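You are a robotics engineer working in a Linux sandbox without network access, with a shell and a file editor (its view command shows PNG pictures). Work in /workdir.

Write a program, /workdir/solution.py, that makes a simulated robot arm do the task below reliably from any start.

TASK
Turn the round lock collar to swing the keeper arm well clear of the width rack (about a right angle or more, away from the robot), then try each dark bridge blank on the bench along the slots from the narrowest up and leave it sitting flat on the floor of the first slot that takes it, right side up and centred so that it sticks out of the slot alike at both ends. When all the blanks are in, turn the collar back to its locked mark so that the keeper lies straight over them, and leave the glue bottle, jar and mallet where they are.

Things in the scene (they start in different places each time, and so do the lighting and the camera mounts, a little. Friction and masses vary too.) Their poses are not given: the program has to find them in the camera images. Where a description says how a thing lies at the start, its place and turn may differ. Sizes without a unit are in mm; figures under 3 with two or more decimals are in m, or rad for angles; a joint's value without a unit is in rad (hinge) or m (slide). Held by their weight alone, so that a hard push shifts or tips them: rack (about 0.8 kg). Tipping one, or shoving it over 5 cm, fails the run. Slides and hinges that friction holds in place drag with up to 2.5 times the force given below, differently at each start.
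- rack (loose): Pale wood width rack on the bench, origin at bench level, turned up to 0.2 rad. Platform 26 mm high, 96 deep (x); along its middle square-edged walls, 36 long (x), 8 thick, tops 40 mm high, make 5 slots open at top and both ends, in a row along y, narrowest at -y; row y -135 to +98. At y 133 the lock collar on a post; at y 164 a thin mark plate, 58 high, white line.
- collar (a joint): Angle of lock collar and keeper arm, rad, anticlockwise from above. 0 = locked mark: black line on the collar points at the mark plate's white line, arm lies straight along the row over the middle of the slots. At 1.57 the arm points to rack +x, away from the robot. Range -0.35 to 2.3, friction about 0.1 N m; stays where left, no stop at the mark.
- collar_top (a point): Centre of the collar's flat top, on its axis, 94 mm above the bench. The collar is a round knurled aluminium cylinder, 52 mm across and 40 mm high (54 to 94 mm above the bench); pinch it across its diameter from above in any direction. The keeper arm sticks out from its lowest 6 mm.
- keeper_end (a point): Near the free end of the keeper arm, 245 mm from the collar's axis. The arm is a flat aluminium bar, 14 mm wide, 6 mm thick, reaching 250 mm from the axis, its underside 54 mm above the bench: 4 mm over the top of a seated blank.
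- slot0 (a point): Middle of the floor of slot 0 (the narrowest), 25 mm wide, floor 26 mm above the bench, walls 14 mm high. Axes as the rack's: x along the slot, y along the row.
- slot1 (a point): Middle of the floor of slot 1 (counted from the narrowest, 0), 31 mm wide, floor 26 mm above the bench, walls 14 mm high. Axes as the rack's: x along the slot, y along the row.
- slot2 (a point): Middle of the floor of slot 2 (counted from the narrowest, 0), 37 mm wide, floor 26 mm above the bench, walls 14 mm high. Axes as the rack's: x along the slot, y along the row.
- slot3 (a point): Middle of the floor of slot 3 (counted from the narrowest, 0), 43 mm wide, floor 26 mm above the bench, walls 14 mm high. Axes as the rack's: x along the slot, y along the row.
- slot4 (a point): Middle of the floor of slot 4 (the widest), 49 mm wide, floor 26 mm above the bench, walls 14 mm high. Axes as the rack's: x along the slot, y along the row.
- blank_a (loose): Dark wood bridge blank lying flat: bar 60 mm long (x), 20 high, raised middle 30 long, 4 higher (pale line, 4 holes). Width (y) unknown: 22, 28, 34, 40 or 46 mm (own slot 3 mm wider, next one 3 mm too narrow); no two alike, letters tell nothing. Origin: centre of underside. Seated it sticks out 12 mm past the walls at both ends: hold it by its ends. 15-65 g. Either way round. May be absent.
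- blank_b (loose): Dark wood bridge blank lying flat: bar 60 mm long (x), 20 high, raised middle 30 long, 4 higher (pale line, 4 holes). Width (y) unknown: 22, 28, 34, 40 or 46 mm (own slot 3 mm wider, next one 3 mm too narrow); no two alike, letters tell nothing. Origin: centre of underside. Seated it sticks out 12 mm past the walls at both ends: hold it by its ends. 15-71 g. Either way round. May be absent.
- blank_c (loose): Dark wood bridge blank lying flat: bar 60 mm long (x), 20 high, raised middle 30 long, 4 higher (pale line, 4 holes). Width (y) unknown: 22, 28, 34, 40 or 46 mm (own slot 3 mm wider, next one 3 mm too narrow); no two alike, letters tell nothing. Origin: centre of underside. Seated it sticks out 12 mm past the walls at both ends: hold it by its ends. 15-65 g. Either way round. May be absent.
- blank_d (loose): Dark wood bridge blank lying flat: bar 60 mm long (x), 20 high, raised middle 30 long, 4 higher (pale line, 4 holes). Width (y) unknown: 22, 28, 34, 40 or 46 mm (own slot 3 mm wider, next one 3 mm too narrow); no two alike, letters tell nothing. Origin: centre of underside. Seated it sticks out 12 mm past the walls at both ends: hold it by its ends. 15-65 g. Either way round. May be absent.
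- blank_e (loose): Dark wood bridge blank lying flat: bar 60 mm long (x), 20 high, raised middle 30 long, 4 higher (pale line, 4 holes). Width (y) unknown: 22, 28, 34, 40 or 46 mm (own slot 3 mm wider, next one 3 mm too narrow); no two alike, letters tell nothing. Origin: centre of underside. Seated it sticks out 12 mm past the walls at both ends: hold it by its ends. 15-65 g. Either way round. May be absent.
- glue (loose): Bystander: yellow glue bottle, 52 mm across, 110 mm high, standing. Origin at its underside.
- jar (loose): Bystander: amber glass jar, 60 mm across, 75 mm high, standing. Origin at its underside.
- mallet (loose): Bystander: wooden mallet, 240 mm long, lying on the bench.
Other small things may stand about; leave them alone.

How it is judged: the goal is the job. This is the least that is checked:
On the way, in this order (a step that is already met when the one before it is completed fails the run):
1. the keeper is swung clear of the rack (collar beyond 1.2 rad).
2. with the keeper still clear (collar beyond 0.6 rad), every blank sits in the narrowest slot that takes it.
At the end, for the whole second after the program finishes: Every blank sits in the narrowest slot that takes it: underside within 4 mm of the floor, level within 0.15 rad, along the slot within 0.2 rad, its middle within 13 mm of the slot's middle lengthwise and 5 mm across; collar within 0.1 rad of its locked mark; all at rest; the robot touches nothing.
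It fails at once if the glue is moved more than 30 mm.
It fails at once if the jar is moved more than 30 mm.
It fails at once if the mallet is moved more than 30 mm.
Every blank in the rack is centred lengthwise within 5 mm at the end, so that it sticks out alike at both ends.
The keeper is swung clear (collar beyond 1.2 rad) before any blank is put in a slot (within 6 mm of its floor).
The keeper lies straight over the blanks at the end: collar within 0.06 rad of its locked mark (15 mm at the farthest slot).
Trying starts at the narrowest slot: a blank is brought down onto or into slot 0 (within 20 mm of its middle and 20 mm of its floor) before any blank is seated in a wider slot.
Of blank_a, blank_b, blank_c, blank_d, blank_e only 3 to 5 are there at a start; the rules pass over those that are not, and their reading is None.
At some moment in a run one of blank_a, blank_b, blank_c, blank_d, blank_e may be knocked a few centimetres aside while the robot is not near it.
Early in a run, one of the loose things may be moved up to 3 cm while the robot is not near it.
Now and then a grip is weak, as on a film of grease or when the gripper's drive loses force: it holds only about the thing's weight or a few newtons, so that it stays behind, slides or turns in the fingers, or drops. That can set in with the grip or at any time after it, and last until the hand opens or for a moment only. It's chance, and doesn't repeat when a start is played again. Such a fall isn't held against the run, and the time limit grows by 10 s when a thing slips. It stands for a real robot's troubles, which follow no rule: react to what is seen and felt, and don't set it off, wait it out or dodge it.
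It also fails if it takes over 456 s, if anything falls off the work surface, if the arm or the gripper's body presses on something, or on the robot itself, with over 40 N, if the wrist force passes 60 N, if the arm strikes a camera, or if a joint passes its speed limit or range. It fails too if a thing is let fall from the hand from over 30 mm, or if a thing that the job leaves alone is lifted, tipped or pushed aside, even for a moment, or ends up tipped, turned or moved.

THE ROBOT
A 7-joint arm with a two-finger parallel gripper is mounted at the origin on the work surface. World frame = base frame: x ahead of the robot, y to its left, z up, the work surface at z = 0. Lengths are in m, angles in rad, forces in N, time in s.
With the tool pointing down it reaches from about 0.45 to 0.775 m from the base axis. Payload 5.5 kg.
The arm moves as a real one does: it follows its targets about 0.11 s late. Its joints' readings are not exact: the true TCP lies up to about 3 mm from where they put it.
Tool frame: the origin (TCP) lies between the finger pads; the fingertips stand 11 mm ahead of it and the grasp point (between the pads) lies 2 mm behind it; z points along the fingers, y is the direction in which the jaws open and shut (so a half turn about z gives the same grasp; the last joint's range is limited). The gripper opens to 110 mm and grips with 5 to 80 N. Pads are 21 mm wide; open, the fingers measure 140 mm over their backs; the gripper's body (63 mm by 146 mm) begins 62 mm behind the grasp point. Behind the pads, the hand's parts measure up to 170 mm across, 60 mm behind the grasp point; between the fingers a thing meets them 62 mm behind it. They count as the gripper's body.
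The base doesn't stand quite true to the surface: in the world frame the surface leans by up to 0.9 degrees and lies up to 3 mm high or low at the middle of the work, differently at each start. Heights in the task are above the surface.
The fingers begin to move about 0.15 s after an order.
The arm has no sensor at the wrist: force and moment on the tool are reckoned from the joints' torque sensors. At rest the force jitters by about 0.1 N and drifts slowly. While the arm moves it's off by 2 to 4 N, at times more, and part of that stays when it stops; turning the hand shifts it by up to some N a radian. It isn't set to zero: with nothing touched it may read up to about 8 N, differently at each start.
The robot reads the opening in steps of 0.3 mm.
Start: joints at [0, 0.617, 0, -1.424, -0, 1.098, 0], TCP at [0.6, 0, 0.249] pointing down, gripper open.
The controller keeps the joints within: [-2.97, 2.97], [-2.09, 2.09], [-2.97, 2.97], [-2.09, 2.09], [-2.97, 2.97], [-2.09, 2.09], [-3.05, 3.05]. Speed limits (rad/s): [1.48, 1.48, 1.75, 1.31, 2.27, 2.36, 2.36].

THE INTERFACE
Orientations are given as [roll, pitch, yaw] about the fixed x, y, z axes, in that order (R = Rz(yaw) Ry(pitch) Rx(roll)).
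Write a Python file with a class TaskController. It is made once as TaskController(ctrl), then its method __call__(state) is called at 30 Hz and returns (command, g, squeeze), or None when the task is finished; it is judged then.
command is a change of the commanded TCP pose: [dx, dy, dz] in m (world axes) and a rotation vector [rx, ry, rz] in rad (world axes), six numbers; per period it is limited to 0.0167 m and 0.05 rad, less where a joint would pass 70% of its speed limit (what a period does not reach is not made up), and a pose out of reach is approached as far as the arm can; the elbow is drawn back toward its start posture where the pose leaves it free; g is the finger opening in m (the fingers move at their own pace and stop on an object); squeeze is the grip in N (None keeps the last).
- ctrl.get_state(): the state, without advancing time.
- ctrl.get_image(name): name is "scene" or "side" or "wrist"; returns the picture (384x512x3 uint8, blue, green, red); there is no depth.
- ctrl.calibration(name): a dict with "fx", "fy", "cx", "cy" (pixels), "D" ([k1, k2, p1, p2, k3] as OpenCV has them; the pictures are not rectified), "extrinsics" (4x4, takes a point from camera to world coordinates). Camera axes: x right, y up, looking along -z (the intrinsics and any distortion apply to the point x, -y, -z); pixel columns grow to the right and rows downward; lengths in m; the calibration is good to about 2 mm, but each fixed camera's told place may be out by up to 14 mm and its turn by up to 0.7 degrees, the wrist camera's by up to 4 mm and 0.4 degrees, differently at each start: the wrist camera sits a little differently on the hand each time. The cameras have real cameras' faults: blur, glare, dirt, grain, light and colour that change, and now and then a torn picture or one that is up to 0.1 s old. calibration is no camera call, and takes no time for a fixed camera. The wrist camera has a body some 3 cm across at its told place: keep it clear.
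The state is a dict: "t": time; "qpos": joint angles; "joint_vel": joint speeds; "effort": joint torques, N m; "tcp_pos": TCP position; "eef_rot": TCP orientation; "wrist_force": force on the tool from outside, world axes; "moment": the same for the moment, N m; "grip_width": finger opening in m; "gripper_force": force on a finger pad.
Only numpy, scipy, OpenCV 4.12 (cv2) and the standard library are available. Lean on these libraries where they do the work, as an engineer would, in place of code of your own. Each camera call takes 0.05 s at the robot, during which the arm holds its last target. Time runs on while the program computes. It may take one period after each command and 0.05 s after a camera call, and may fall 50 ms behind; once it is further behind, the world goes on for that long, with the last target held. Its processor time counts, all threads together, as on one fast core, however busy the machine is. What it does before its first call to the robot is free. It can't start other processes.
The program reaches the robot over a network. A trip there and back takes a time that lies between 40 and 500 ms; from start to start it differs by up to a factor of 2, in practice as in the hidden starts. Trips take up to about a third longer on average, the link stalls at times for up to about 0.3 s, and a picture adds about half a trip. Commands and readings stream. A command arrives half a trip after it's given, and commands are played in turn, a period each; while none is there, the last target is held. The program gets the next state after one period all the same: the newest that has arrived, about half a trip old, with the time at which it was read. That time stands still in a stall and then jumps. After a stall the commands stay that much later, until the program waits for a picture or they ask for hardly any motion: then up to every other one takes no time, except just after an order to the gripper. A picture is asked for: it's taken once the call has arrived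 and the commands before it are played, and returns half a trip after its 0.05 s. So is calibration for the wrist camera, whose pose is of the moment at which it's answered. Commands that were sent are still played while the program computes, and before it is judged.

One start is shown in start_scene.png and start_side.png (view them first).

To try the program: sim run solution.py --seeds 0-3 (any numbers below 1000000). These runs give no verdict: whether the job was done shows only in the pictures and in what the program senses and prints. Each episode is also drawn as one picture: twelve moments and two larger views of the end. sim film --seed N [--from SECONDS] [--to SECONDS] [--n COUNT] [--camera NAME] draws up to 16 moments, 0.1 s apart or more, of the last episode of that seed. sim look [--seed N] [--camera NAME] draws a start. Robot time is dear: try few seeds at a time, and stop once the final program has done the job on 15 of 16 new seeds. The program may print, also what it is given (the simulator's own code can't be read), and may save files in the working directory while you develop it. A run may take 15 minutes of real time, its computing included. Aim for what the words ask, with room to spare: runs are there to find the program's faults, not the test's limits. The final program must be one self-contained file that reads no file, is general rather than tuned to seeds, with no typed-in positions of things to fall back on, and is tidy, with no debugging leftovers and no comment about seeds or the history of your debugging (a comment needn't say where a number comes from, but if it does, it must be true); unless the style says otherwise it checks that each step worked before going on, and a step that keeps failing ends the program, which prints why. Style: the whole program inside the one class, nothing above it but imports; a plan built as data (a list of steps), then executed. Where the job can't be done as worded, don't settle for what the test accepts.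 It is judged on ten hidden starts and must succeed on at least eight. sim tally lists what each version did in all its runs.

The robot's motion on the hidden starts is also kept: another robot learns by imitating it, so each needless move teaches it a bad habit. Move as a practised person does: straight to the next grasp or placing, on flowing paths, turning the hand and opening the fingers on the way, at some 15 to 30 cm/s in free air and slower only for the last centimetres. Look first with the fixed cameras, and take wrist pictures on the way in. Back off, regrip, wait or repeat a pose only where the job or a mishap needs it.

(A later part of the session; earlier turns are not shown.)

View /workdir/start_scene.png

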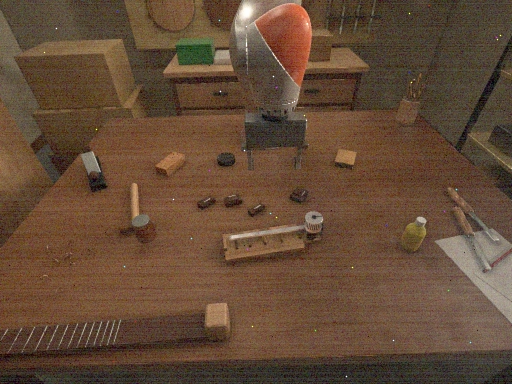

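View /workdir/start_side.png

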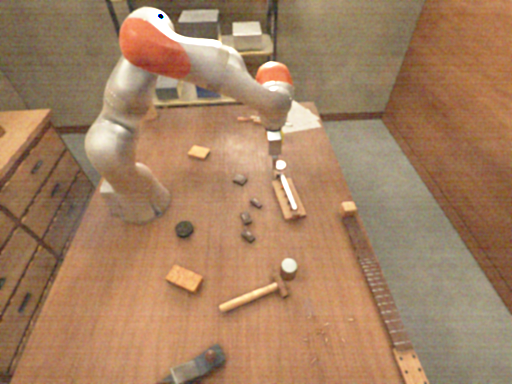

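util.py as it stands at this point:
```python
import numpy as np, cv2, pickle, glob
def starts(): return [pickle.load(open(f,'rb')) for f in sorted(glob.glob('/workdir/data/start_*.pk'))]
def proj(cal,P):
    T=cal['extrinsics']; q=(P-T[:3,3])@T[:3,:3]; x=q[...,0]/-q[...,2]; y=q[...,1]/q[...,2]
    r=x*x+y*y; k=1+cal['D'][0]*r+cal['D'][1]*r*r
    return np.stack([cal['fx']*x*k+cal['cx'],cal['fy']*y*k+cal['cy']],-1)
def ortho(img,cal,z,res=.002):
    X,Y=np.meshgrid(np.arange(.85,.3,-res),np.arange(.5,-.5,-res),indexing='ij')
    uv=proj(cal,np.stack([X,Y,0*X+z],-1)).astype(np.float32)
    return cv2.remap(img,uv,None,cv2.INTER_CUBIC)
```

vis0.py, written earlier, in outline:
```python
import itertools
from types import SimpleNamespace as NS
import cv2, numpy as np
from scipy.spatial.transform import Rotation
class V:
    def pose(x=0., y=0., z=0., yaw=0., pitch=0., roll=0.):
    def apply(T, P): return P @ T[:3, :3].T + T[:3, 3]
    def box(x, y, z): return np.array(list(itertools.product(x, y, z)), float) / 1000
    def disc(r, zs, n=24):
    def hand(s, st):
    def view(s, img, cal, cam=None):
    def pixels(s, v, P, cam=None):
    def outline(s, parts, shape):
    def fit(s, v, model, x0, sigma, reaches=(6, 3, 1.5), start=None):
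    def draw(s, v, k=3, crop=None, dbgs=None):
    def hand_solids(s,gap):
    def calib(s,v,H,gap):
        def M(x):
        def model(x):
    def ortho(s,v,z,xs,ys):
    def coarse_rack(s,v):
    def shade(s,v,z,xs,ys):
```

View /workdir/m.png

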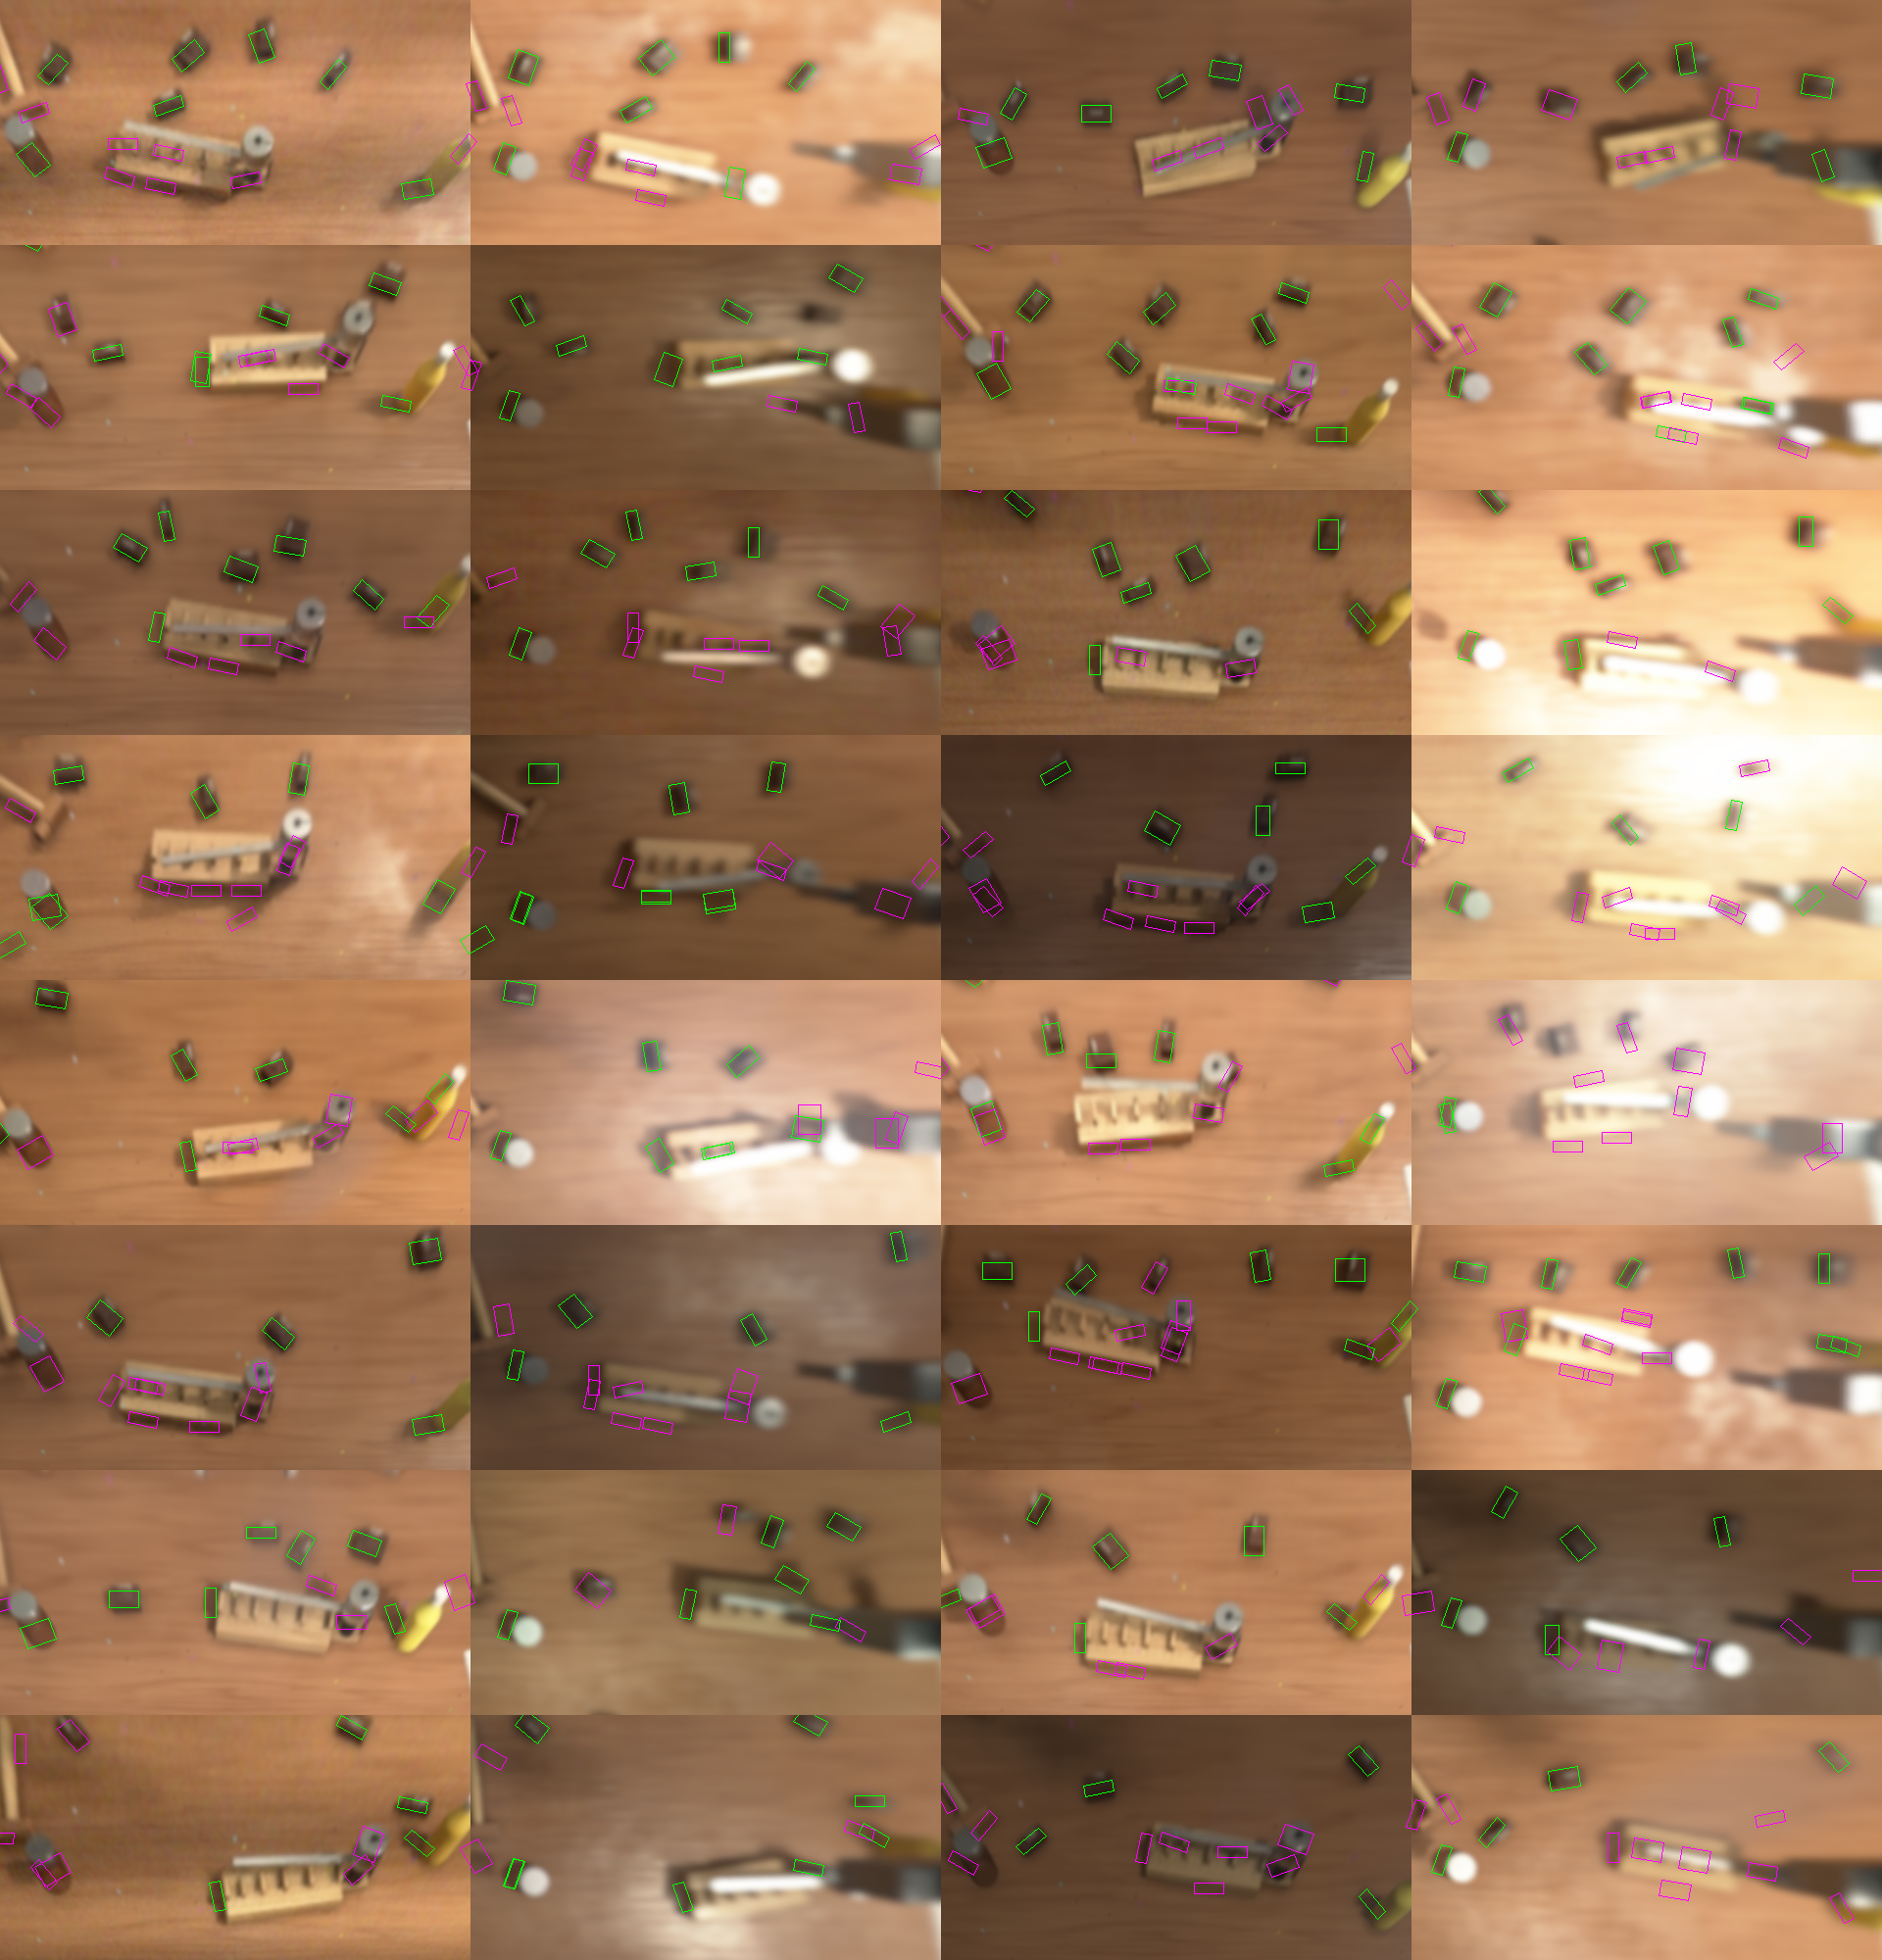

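```bash
cd /workdir; cat >> vis0.py <<'E'
    def rack_parts(s,v,x):
        T=s.pose(*x[:6]); K=T@s.pose(0,.133,0,x[6]); f=lambda T,p:s.pixels(v,s.apply(T,p))
        P=[(f(K,s.disc(26,[94])),0,False),(f(K,s.disc(26,[54,94])),None,True),(f(K,s.box((-7,7),(-250,0),(60,))),0,False),(f(K,s.box((-7,7),(-250,0),(54,60))),None,True)]
        for y in (-135,-102,-63,-18,33,90): P+=[(f(T,s.box((-18,18),(y,y+8),(40,))),1,False),(f(T,s.box((-18,18),(y,y+8),(26,40))),0,True)]
        return P+[(f(T,s.box((-48,48),(-135,98),(26,))),1,False),(f(T,s.box((-48,48),(-135,98),(0,26))),None,True),(f(T,s.box((-30,30),(98,166),(0,56))),None,True)]
    def coarse2(s,v,c,rx,ry,yaws):
        xs=c[0]+np.arange(-rx-.11,rx+.11,.002); ys=c[1]+np.arange(-ry-.19,ry+.19,.002)
        o=s.ortho(v,.026,xs,ys); o=np.log(o[...,1]+.005); o=np.clip(o-cv2.GaussianBlur(o,(0,0),6),-.2,.2)
        g=s.ortho(v,.094,xs,ys); g=np.log((g[...,0]+.005)/(g[...,2]+.005)); g=np.clip(g-cv2.GaussianBlur(g,(0,0),6),-.2,.2)
        best=(-1,)
        for yaw in yaws:
            sc=0
            for im,P in((o,s.box((-48,48),(-135,98),(0,))),(g,s.disc(26,[0])+[0,.133,0])):
                t=np.zeros((111,191),np.float32); cv2.fillConvexPoly(t,cv2.convexHull(np.rint(s.apply(s.pose(yaw=yaw),P)[:,1::-1]/.002+[95,55]).astype(np.int32)),1.); t-=cv2.GaussianBlur(t,(0,0),6)
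                sc=sc+cv2.matchTemplate(im,t/np.abs(t).sum()/.2,cv2.TM_CCORR)
            _,m,_,(j,i)=cv2.minMaxLoc(sc); best=max(best,(m,xs[i+55],ys[j+95],yaw))
        return best
E
cat > t5.py <<'E'
from util import *; from vis0 import *
import time,sys
from scipy import ndimage
np.set_printoptions(precision=2,suppress=True,linewidth=200)
s=V(); S=starts(); xs=np.arange(.28,.83,.002); ys=np.arange(-.5,.5,.002); ims=[]
X,Y=np.meshgrid(xs,ys,indexing='ij')
for q,d in enumerate(S):
    vs=[s.view(*d[n]) for n in('scene','side','wrist')]; v=vs[2]
    H=s.hand(d['state2']); gap=d['state2']['grip_width']; v.cam=H@s.calib(v,H,gap)
    hp=lambda v:[(s.pixels(v,s.apply(H,p)),None,True) for p in s.hand_solids(gap)+([s.box((-55,85),(-73,73),(62,300))] if v is not vs[2] else [])]
    c=s.coarse2(v,(.63,0),.14,.2,np.arange(-.27,.28,.03)); m=lambda x:hp(v)+s.rack_parts(v,x)
    sc,x=max(((lambda r:(r[1],r[0]))(s.fit(v,m,[c[1],c[2],0,c[3],0,0,a],[.004,.004,.003,.03,.008,.008,.05],(5,2.5))) for a in np.arange(-.3,.4,.07)),key=lambda r:r[0])
    print('seed',q,np.array(c),x,round(sc,2),end=' ')
    for u in vs[:2]:
        c=s.coarse2(u,x[:2],.035,.035,[x[3]]); u.cam=u.cam.copy(); u.cam[:2,3]+=x[:2]-c[1:3]; print(round(c[0],2),(x[:2]-c[1:3])*1e3,end=' ')
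    print()
    D=[];Ln=[];W=[]
    for u in vs:
        hid=np.zeros((384,512),np.uint8)
        for uv,_,h in hp(u)+s.rack_parts(u,x):
            if h: cv2.fillConvexPoly(hid,cv2.convexHull(np.rint(uv).astype(np.int32)),1)
        vis=cv2.remap(1-cv2.dilate(hid,np.ones((3,3))),s.pixels(u,np.stack([X,Y,0*X+.02],-1)).astype(np.float32),None,0).astype(np.float32)
        dk=np.clip(s.shade(u,.02,xs,ys),0,.7)*vis
        b=np.log(s.ortho(u,.02,xs,ys)[...,0]+.004)/1.8
        th=cv2.morphologyEx(b,cv2.MORPH_TOPHAT,cv2.getStructuringElement(cv2.MORPH_ELLIPSE,(7,7)))*vis
        w=cv2.GaussianBlur(vis,(0,0),5); W.append(w)
        dk=cv2.GaussianBlur(dk,(0,0),5)/(w+.01); D.append(dk); Ln.append(cv2.dilate(cv2.GaussianBlur(th,(0,0),1.5),cv2.getStructuringElement(2,(19,19))))
    W=np.array(W)**2*np.array([1,.7,1])[:,None,None]; F=(W*D).sum(0)/(W.sum(0)+.2); LL=(W*Ln).sum(0)/(W.sum(0)+.2)
    im=(s.ortho(vs[0],.02,xs,ys)**(1/1.8)*255).astype(np.uint8)
    pk=np.argwhere((F==ndimage.maximum_filter(F,21))&(F>.17)&(np.hypot(X,Y)>.4))
    for i,j in pk:
        ring=np.abs(np.hypot(X-xs[i],Y-ys[j])-.048)<.003; rg=np.percentile(F[ring],85)
        print('   ',np.array([xs[i],ys[j],F[i,j],LL[i,j],rg]),np.array(D)[:,i,j],np.array(Ln)[:,i,j],W[:,i,j])
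        cv2.putText(im,f'{F[i,j]*100:.0f}/{LL[i,j]*100:.0f}',(j-20,i-14),0,.45,(0,255,0) if F[i,j]*LL[i,j]>.025 else (255,200,255)); cv2.circle(im,(j,i),2,(0,0,255),-1)
    ims.append(im)
cv2.imwrite('m.png',np.vstack([np.hstack(ims[i:i+4]) for i in range(0,16,4)]))
E
python3 t5.py | grep seed
```

View /workdir/m.png

```text
seed 0 [ 1.17  0.68 -0.1  -0.21] [ 0.68 -0.09  0.01 -0.2  -0.    0.02 -0.05] 0.75 1.11 [17.  3.] 0.89 [9. 7.] 
seed 1 [1.31 0.64 0.06 0.18] [ 0.64  0.06 -0.    0.18  0.01 -0.    0.19] 0.75 0.84 [-15.   7.] 0.73 [ 3. 23.] 
seed 2 [1.34 0.56 0.09 0.03] [ 0.57  0.09  0.    0.03 -0.01  0.    0.1 ] 0.78 1.13 [-7.  7.] 0.57 [-1. 17.] 
seed 3 [ 0.56  0.65  0.08 -0.15] [ 0.65  0.08  0.   -0.17  0.    0.01  0.03] 0.77 1.19 [ 3. -5.] 0.39 [-19.  -9.] 
seed 4 [ 1.24  0.65  0.   -0.18] [ 0.65 -0.    0.   -0.17  0.   -0.    0.15] 0.8 1.1 [17.  1.] 0.54 [11.  7.] 
seed 5 [ 1.39  0.7  -0.   -0.09] [ 0.7  -0.   -0.   -0.09  0.01  0.   -0.06] 0.8 1.21 [1. 9.] 0.51 [7. 3.] 
seed 6 [ 1.16  0.59 -0.03 -0.06] [ 0.59 -0.03  0.   -0.05 -0.01  0.    0.18] 0.76 1.04 [-1.  3.] 0.95 [-5. -5.] 
seed 7 [ 1.18  0.68  0.   -0.12] [ 0.68  0.    0.   -0.11 -0.01 -0.    0.03] 0.79 1.08 [11. -5.] 0.52 [ 9. -3.] 
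seed 8 [0.74 0.69 0.05 0.12] [ 0.69  0.05 -0.    0.11  0.01 -0.    0.08] 0.79 1.11 [ 5. -3.] 0.38 [11.  1.] 
seed 9 [ 1.3   0.59 -0.06  0.09] [ 0.59 -0.06  0.    0.11  0.   -0.   -0.15] 0.8 1.01 [-21.   5.] 0.44 [ 3. 21.] 
seed 10 [ 1.39  0.68 -0.1  -0.15] [ 0.68 -0.1  -0.   -0.14  0.01 -0.    0.01] 0.78 1.28 [-1. -7.] 0.71 [  5. -17.] 
seed 11 [ 1.15  0.57 -0.12 -0.18] [ 0.57 -0.11  0.   -0.19 -0.01 -0.   -0.11] 0.77 1.01 [ 5. 13.] 0.68 [-1.  5.] 
seed 12 [ 1.26  0.63  0.1  -0.12] [ 0.63  0.1   0.   -0.13 -0.   -0.   -0.06] 0.8 0.94 [-13.   7.] 0.41 [15. -5.] 
seed 13 [ 1.33  0.69 -0.05 -0.09] [ 0.69 -0.05 -0.   -0.1   0.   -0.   -0.14] 0.79 1.06 [3. 1.] 0.34 [1. 3.] 
seed 14 [1.05 0.69 0.1  0.15] [ 0.69  0.1   0.    0.14 -0.   -0.01 -0.12] 0.8 0.97 [ 5. -3.] 0.34 [ 7. 15.] 
seed 15 [ 1.2   0.63  0.08 -0.18] [ 0.63  0.08  0.   -0.18  0.    0.   -0.01] 0.8 1.01 [-3.  5.] 0.4 [ 7. 15.]
```

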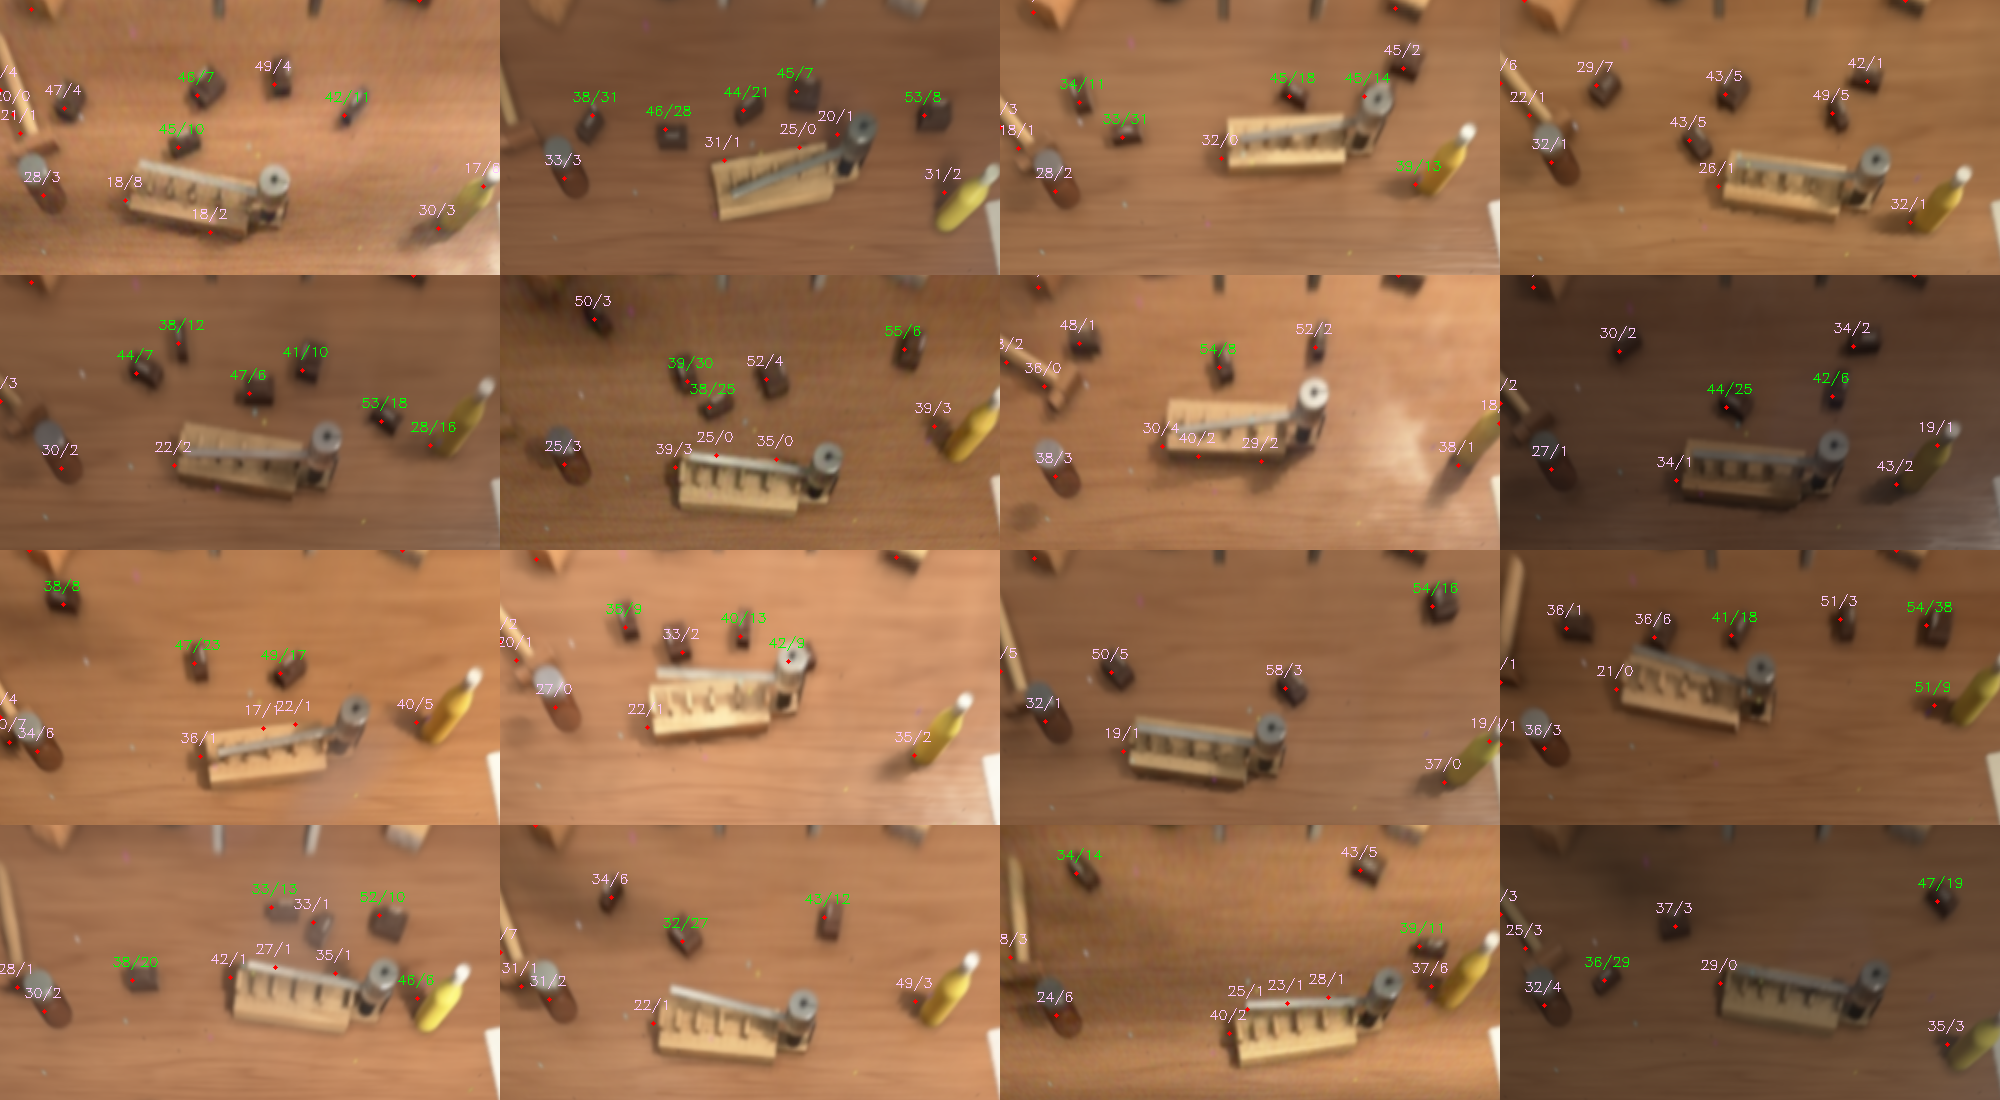

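```bash
cd /workdir; cat > t6.py <<'E'
from util import *; from vis0 import *
import time,sys
from scipy import ndimage
np.set_printoptions(precision=2,suppress=True,linewidth=200)
s=V(); S=starts(); log,pics=pickle.load(open('data/probe2.pk','rb'))
def lines(v,c,rad,z):
    k=np.arange(-rad,rad,.001); b=np.log(s.ortho(v,z+.024,c[0]+k,c[1]+k)[...,0]+.004); R=[]
    A=np.arange(12)*np.pi/12; u,w=np.mgrid[-20:21,-20:21]
    for a in A:
        al,ac=abs(u*np.cos(a)+w*np.sin(a)),abs(w*np.cos(a)-u*np.sin(a)); bar=(al<13)&(ac<1.6); 
        sides=[(al<13)&(ac>4)&(ac<7)&(sg*(w*np.cos(a)-u*np.sin(a))>0) for sg in(1,-1)]+[(al>17)&(al<21)&(ac<2)]
        f=lambda m:cv2.filter2D(b,-1,(m/m.sum()).astype(np.float32))
        R.append(f(bar)-np.max([f(m) for m in sides],0))
    R=np.array(R); m=R.max(0); return [(m[i,j],c[0]+k[i],c[1]+k[j],A[R[:,i,j].argmax()]) for i,j in np.argwhere((m==ndimage.maximum_filter(m,25))&(m>.45))]
out=[];ims=[]
items=[(d['wrist'],d['state2'],None) for d in S[:8]]+[((pics[i][1],pics[i][3]),pics[i][2],1) for i in (1,2,4,5,6,7,8,12,14)]
for (im,cal),st,flag in items:
    v=s.view(im,cal); H=s.hand(st); gap=st['grip_width']
    if flag: v.cam=H@M1
    else:
        M=s.calib(v,H,gap); v.cam=H@M
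        if st is S[1]['state2']: M1=M
    hp=[(s.pixels(v,s.apply(H,p)),None,True) for p in s.hand_solids(gap)]
    for m,x,y,a in lines(v,(.5,H[1,3]),.3,0):
        def model(q):
            T=s.pose(q[0],q[1],q[2],q[3]); f=lambda p:s.pixels(v,s.apply(T,p)); w=q[4]*500; o=w-q[5]*1e3
            return hp+[(f(s.box((-q[6]*500,q[6]*500),(o-q[7]*500,o+q[7]*500),(24.5,))),1,False),(f(s.box((-30,30),(-w,w),(1,19.5))),-1,False)]
        best=(0,)
        for w in (.022,.028,.034,.04,.046):
          for aa in (a,a+np.pi):
            o=w/2-.006
            try: q,sc=s.fit(v,model,[x+o*np.sin(aa),y-o*np.cos(aa),0,aa,w,.006,.028,.003],[.002,.002,.001,.1,.002,.002,.002,.001],(3,2,1.5))
            except Exception as e: continue
            if sc>best[0]: best=(sc,q,s.dbg)
        if best[0]>.5:
            q=best[1]; print(flag,round(m,2),round(best[0],2),len(best[2].p),q[:3]*1e3,q[3].round(2),q[4:]*1e3)
            if best[0]>.68:
              s.dbg=best[2]; u=(s.pixels(v,q[:3]+[0,0,.01])*3).astype(int); ims.append(cv2.copyMakeBorder(s.draw(v),160,160,160,160,0)[u[1]:u[1]+320,u[0]:u[0]+320])
ims=ims[-36:]; ims+=[ims[0]*0]*(-len(ims)%6)
cv2.imwrite('m.png',np.vstack([np.hstack(ims[i:i+6]) for i in range(0,len(ims),6)]))
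E
python3 t6.py 2>/dev/null
```

View /workdir/m.png

```text
None 0.81 0.76 38 [431.42  61.53   0.48] 0.04 [37.47  8.15 28.39  4.69]
None 0.69 0.67 42 [451.35 -86.53   0.37] 2.36 [46.5   7.46 27.73  4.67]
None 0.85 0.66 38 [491.51 208.3   -0.16] 2.5 [23.06  8.23 28.35  4.93]
None 0.61 0.67 43 [ 561.15 -131.38    0.2 ] 2.0 [28.53  7.23 28.07  5.07]
None 0.8 0.59 24 [436.93 106.87  -0.66] 4.65 [30.67  7.69 28.    4.03]
None 1.0 0.68 35 [495.12  -1.09  -0.17] 2.16 [16.74  1.52 27.61  4.53]
None 1.15 0.74 42 [ 537.49 -161.17    0.06] 4.73 [49.89  7.77 27.38  4.58]
None 0.66 0.63 44 [465.91 262.32   0.37] 1.47 [40.1   6.88 27.6   4.48]
None 0.9 0.62 28 [458.91  91.15  -0.82] 4.3 [28.4  10.73 27.55  4.  ]
None 1.15 0.74 42 [ 536.14 -253.05    0.62] 4.87 [29.03  8.33 27.51  4.91]
None 0.45 0.73 25 [428.36 236.85  -0.67] 1.31 [22.84  2.85 27.93  3.92]
None 0.71 0.63 40 [446.8  -31.81  -0.79] 2.52 [38.76  0.9  27.5   4.35]
None 0.55 0.65 24 [497.81 177.94   0.09] 0.37 [22.74  6.63 27.08  4.22]
None 0.71 0.65 47 [ 556.18 -115.04    0.22] 0.72 [48.83  7.71 27.31  4.35]
None 1.18 0.78 18 [444.42 103.61  -0.03] 5.98 [22.09  6.07 27.83  4.04]
None 0.77 0.7 45 [505.62  20.75   0.56] 1.55 [43.66  9.1  27.43  4.55]
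None 0.66 0.64 47 [560.52 277.48  -0.86] 4.1 [32.86  9.67 27.41  4.64]
None 1.3 0.7 41 [ 470.4  -129.      0.81] 3.46 [39.87 12.22 27.58  4.39]
None 1.03 0.59 34 [472.59  65.01  -0.12] 3.46 [17.28  6.79 27.68  4.49]
None 1.2 0.67 36 [536.45 -60.89  -0.32] 2.02 [16.67  1.33 27.37  4.57]
None 0.68 0.7 38 [446.09 -54.1    0.1 ] 0.23 [32.73  7.86 27.61  4.37]
None 0.82 0.67 28 [499.42 179.31   0.11] 6.09 [33.59  8.82 27.26  4.44]
None 1.18 0.66 45 [527.12 -28.75  -0.24] 4.12 [43.75 10.   27.66  4.52]
1 1.41 0.71 66 [510.64 376.88  -0.11] 1.58 [35.23  1.69 27.29  4.67]
1 1.35 0.52 22 [497.26 403.37   0.19] 1.78 [20.29  6.   28.    3.  ]
1 1.79 0.74 55 [509.3  376.81  -0.45] 1.59 [35.92  2.75 26.63  4.28]
1 1.47 0.72 62 [463.63 110.65   0.67] 1.42 [40.21  0.49 27.5   4.34]
1 1.42 0.66 70 [461.91 111.39  -0.53] 1.42 [32.07 -0.15 27.31  4.66]
1 1.49 0.65 64 [482.86  -9.88   0.01] 5.31 [32.92  8.98 27.45  4.8 ]
1 1.59 0.85 42 [ 547.31 -161.05    0.16] 4.7 [28.65  7.26 27.56  4.  ]
1 1.67 0.64 107 [464.72 110.84  -0.24] 1.42 [39.87  0.88 27.19  4.03]
1 1.62 0.6 85 [483.32  -9.27   0.41] 5.31 [26.53  6.39 27.31  4.63]
1 1.5 0.61 17 [ 552.63 -161.07   -0.74] 4.89 [28.32  6.   28.    3.  ]
1 1.83 0.63 127 [458.19 112.01  -0.46] 1.42 [30.3   2.1  27.45  3.71]
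1 0.59 0.53 155 [466.17 101.2   -0.65] 4.56 [49.4   6.42 28.85  3.36]
1 1.61 0.84 53 [477.16 -10.12  -0.03] 5.37 [32.99  3.77 27.41  4.2 ]
1 1.62 0.65 90 [460.84 111.57  -0.42] 1.41 [31.31  0.43 27.38  4.24]
1 1.49 0.66 71 [493.81   2.96  -0.18] 2.25 [16.   -0.15 27.41  4.84]
1 1.77 0.76 53 [ 542.38 -160.95   -0.04] 4.7 [38.33  7.17 27.61  3.59]
1 1.77 0.65 96 [462.49 111.22   0.75] 1.43 [41.05  2.32 27.22  3.7 ]
1 1.56 0.73 72 [463.48 111.18   0.96] 1.42 [39.94  0.91 27.38  4.24]
1 1.2 0.67 36 [489.86   2.36  -0.24] 2.25 [17.04  2.41 26.83  4.4 ]
```

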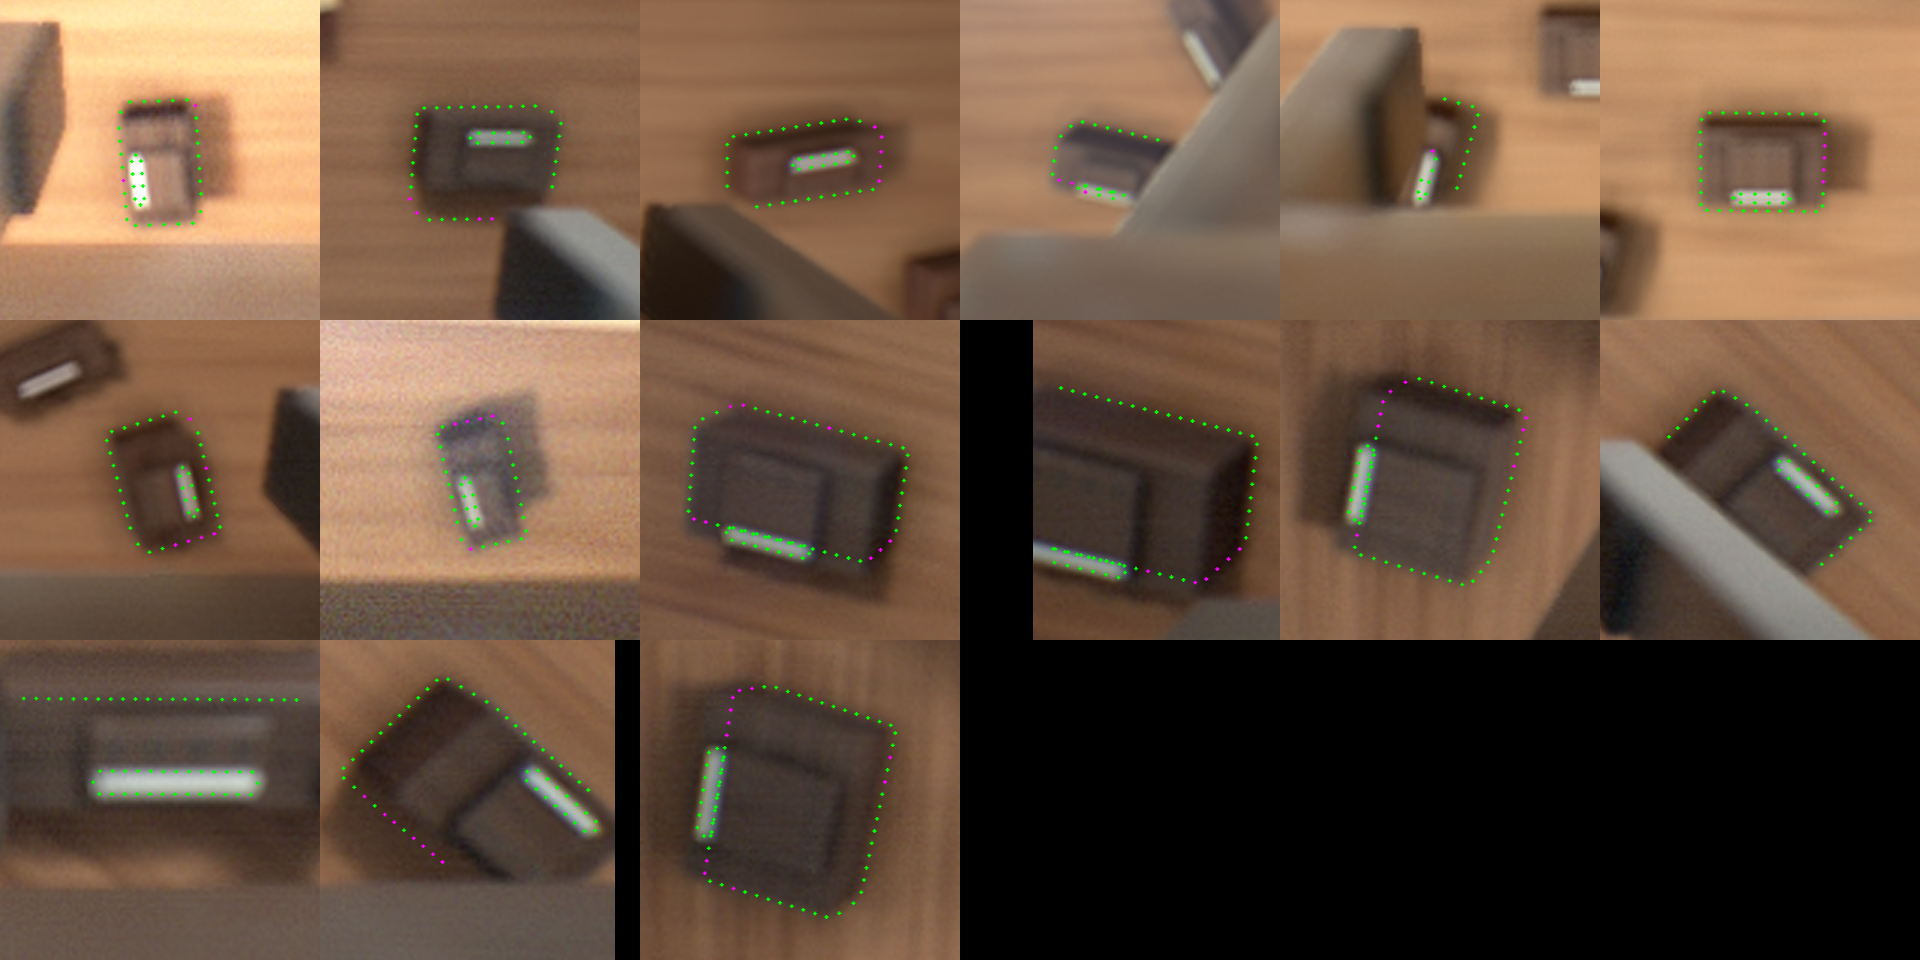

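```bash
cd /workdir; cat > t7.py <<'E'
from util import *; from vis0 import *
s=V(); S=starts(); log,pics=pickle.load(open('data/probe2.pk','rb'))
d=S[1]; M=s.calib(s.view(*d['wrist']),s.hand(d['state2']),d['state2']['grip_width'])
ims=[]
for i,x,y,a in [(7,.4625,.111,1.42),(6,.4625,.111,1.42),(12,.4625,.111,1.42),(7,.486,-.006,5.37-np.pi),(6,.486,-.005,5.31-np.pi),(12,.488,0,2.25),(1,.512,.377,1.58),(8,.545,-.161,1.57)]:
    v=s.view(pics[i][1],pics[i][3]); v.cam=s.hand(pics[i][2])@M
    U,W=np.meshgrid(np.arange(-.045,.045,.0002),np.arange(-.045,.045,.0002))
    P=s.apply(s.pose(x,y,0,a),np.stack([U,W,0*U+.020],-1))
    im=cv2.remap(v.raw,s.pixels(v,P).astype(np.float32),None,cv2.INTER_CUBIC); im=np.clip((im-30.)*2.2,0,255).astype(np.uint8)
    for k in range(-40,41,5): cv2.line(im,(0,225+5*k),(30 if k%10==0 else 15,225+5*k),(0,255,0)); cv2.line(im,(225+5*k,0),(225+5*k,30 if k%10==0 else 15),(0,255,0))
    c=s.apply(np.linalg.inv(s.pose(x,y,0,a)),v.cam[:3,3]); print(i,c[:2]/(c[2]-.02),c[2]); ims.append(im)
cv2.imwrite('m.png',np.vstack([np.hstack(ims[:4]),np.hstack(ims[4:])]))
E
python3 t7.py
```

View /workdir/m.png

```text
7 [-0.35643917 -0.63129898] 0.14295396117319342
6 [-0.26240924 -0.46488029] 0.18695599623539055
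12 [ 0.55978624 -0.67271191] 0.19694894379703246
7 [ 0.16722904 -0.60859479] 0.14295396117319342
6 [ 0.14494772 -0.43666857] 0.18695599623539058
12 [ 0.45998164 -1.14900621] 0.19694894379703246
1 [-0.60303143 -0.65950595] 0.2669491933455117
8 [1.16076931 0.06695499] 0.20695651330862797
```

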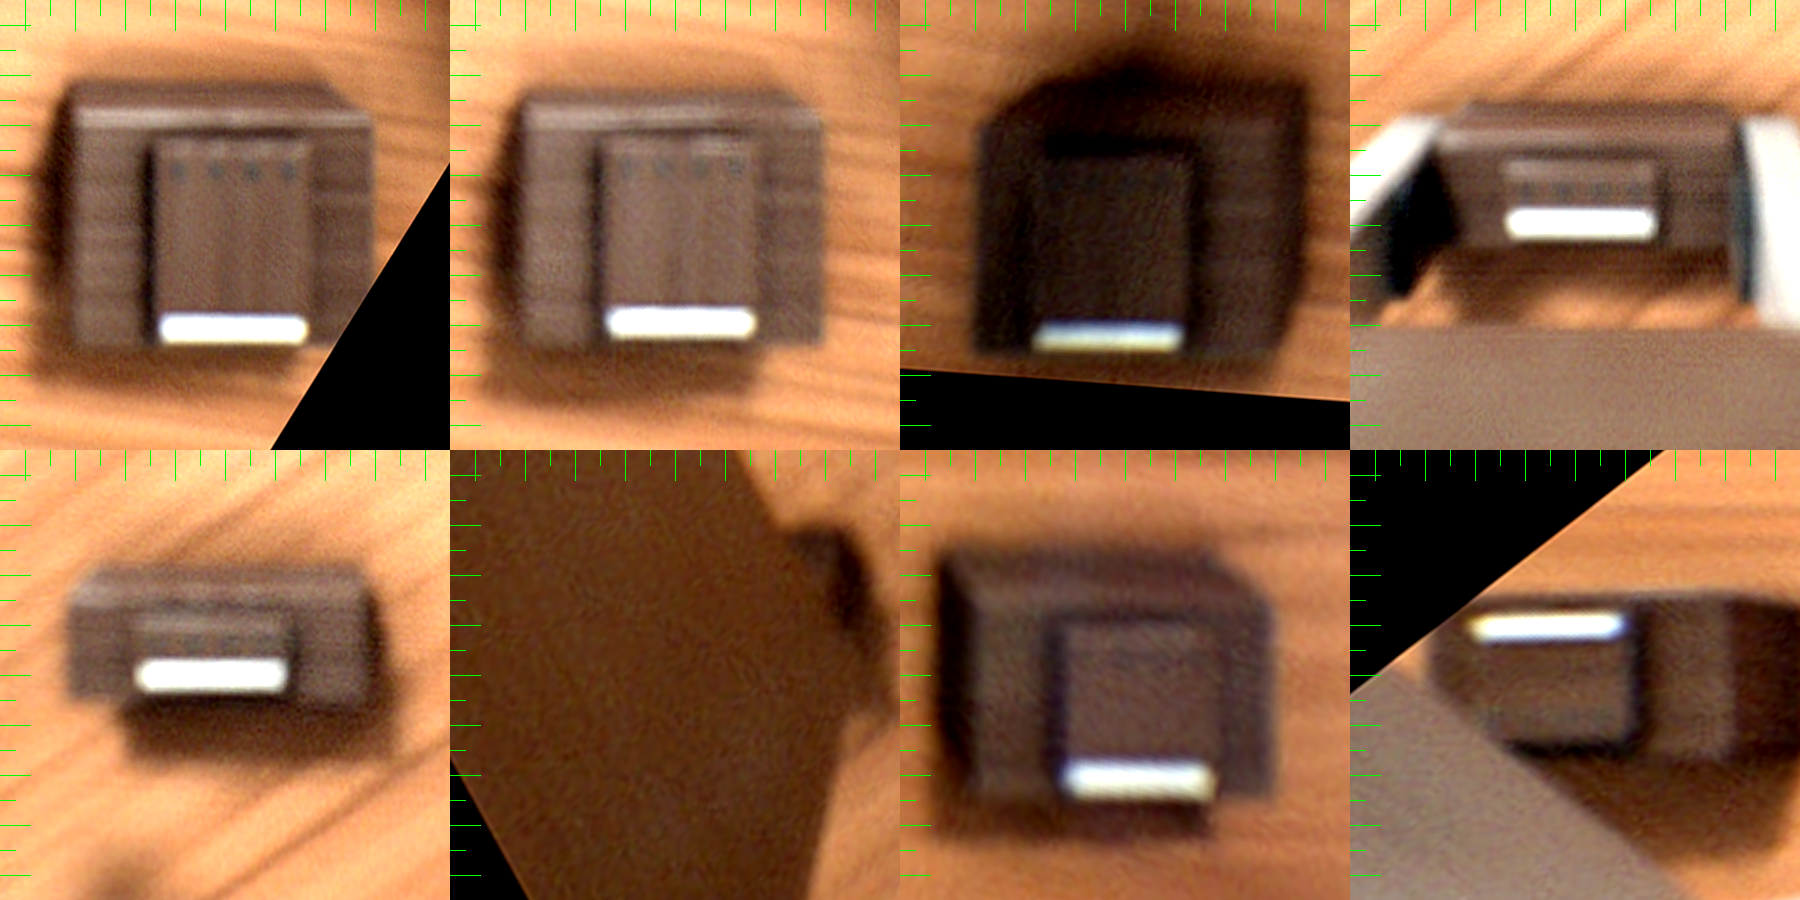

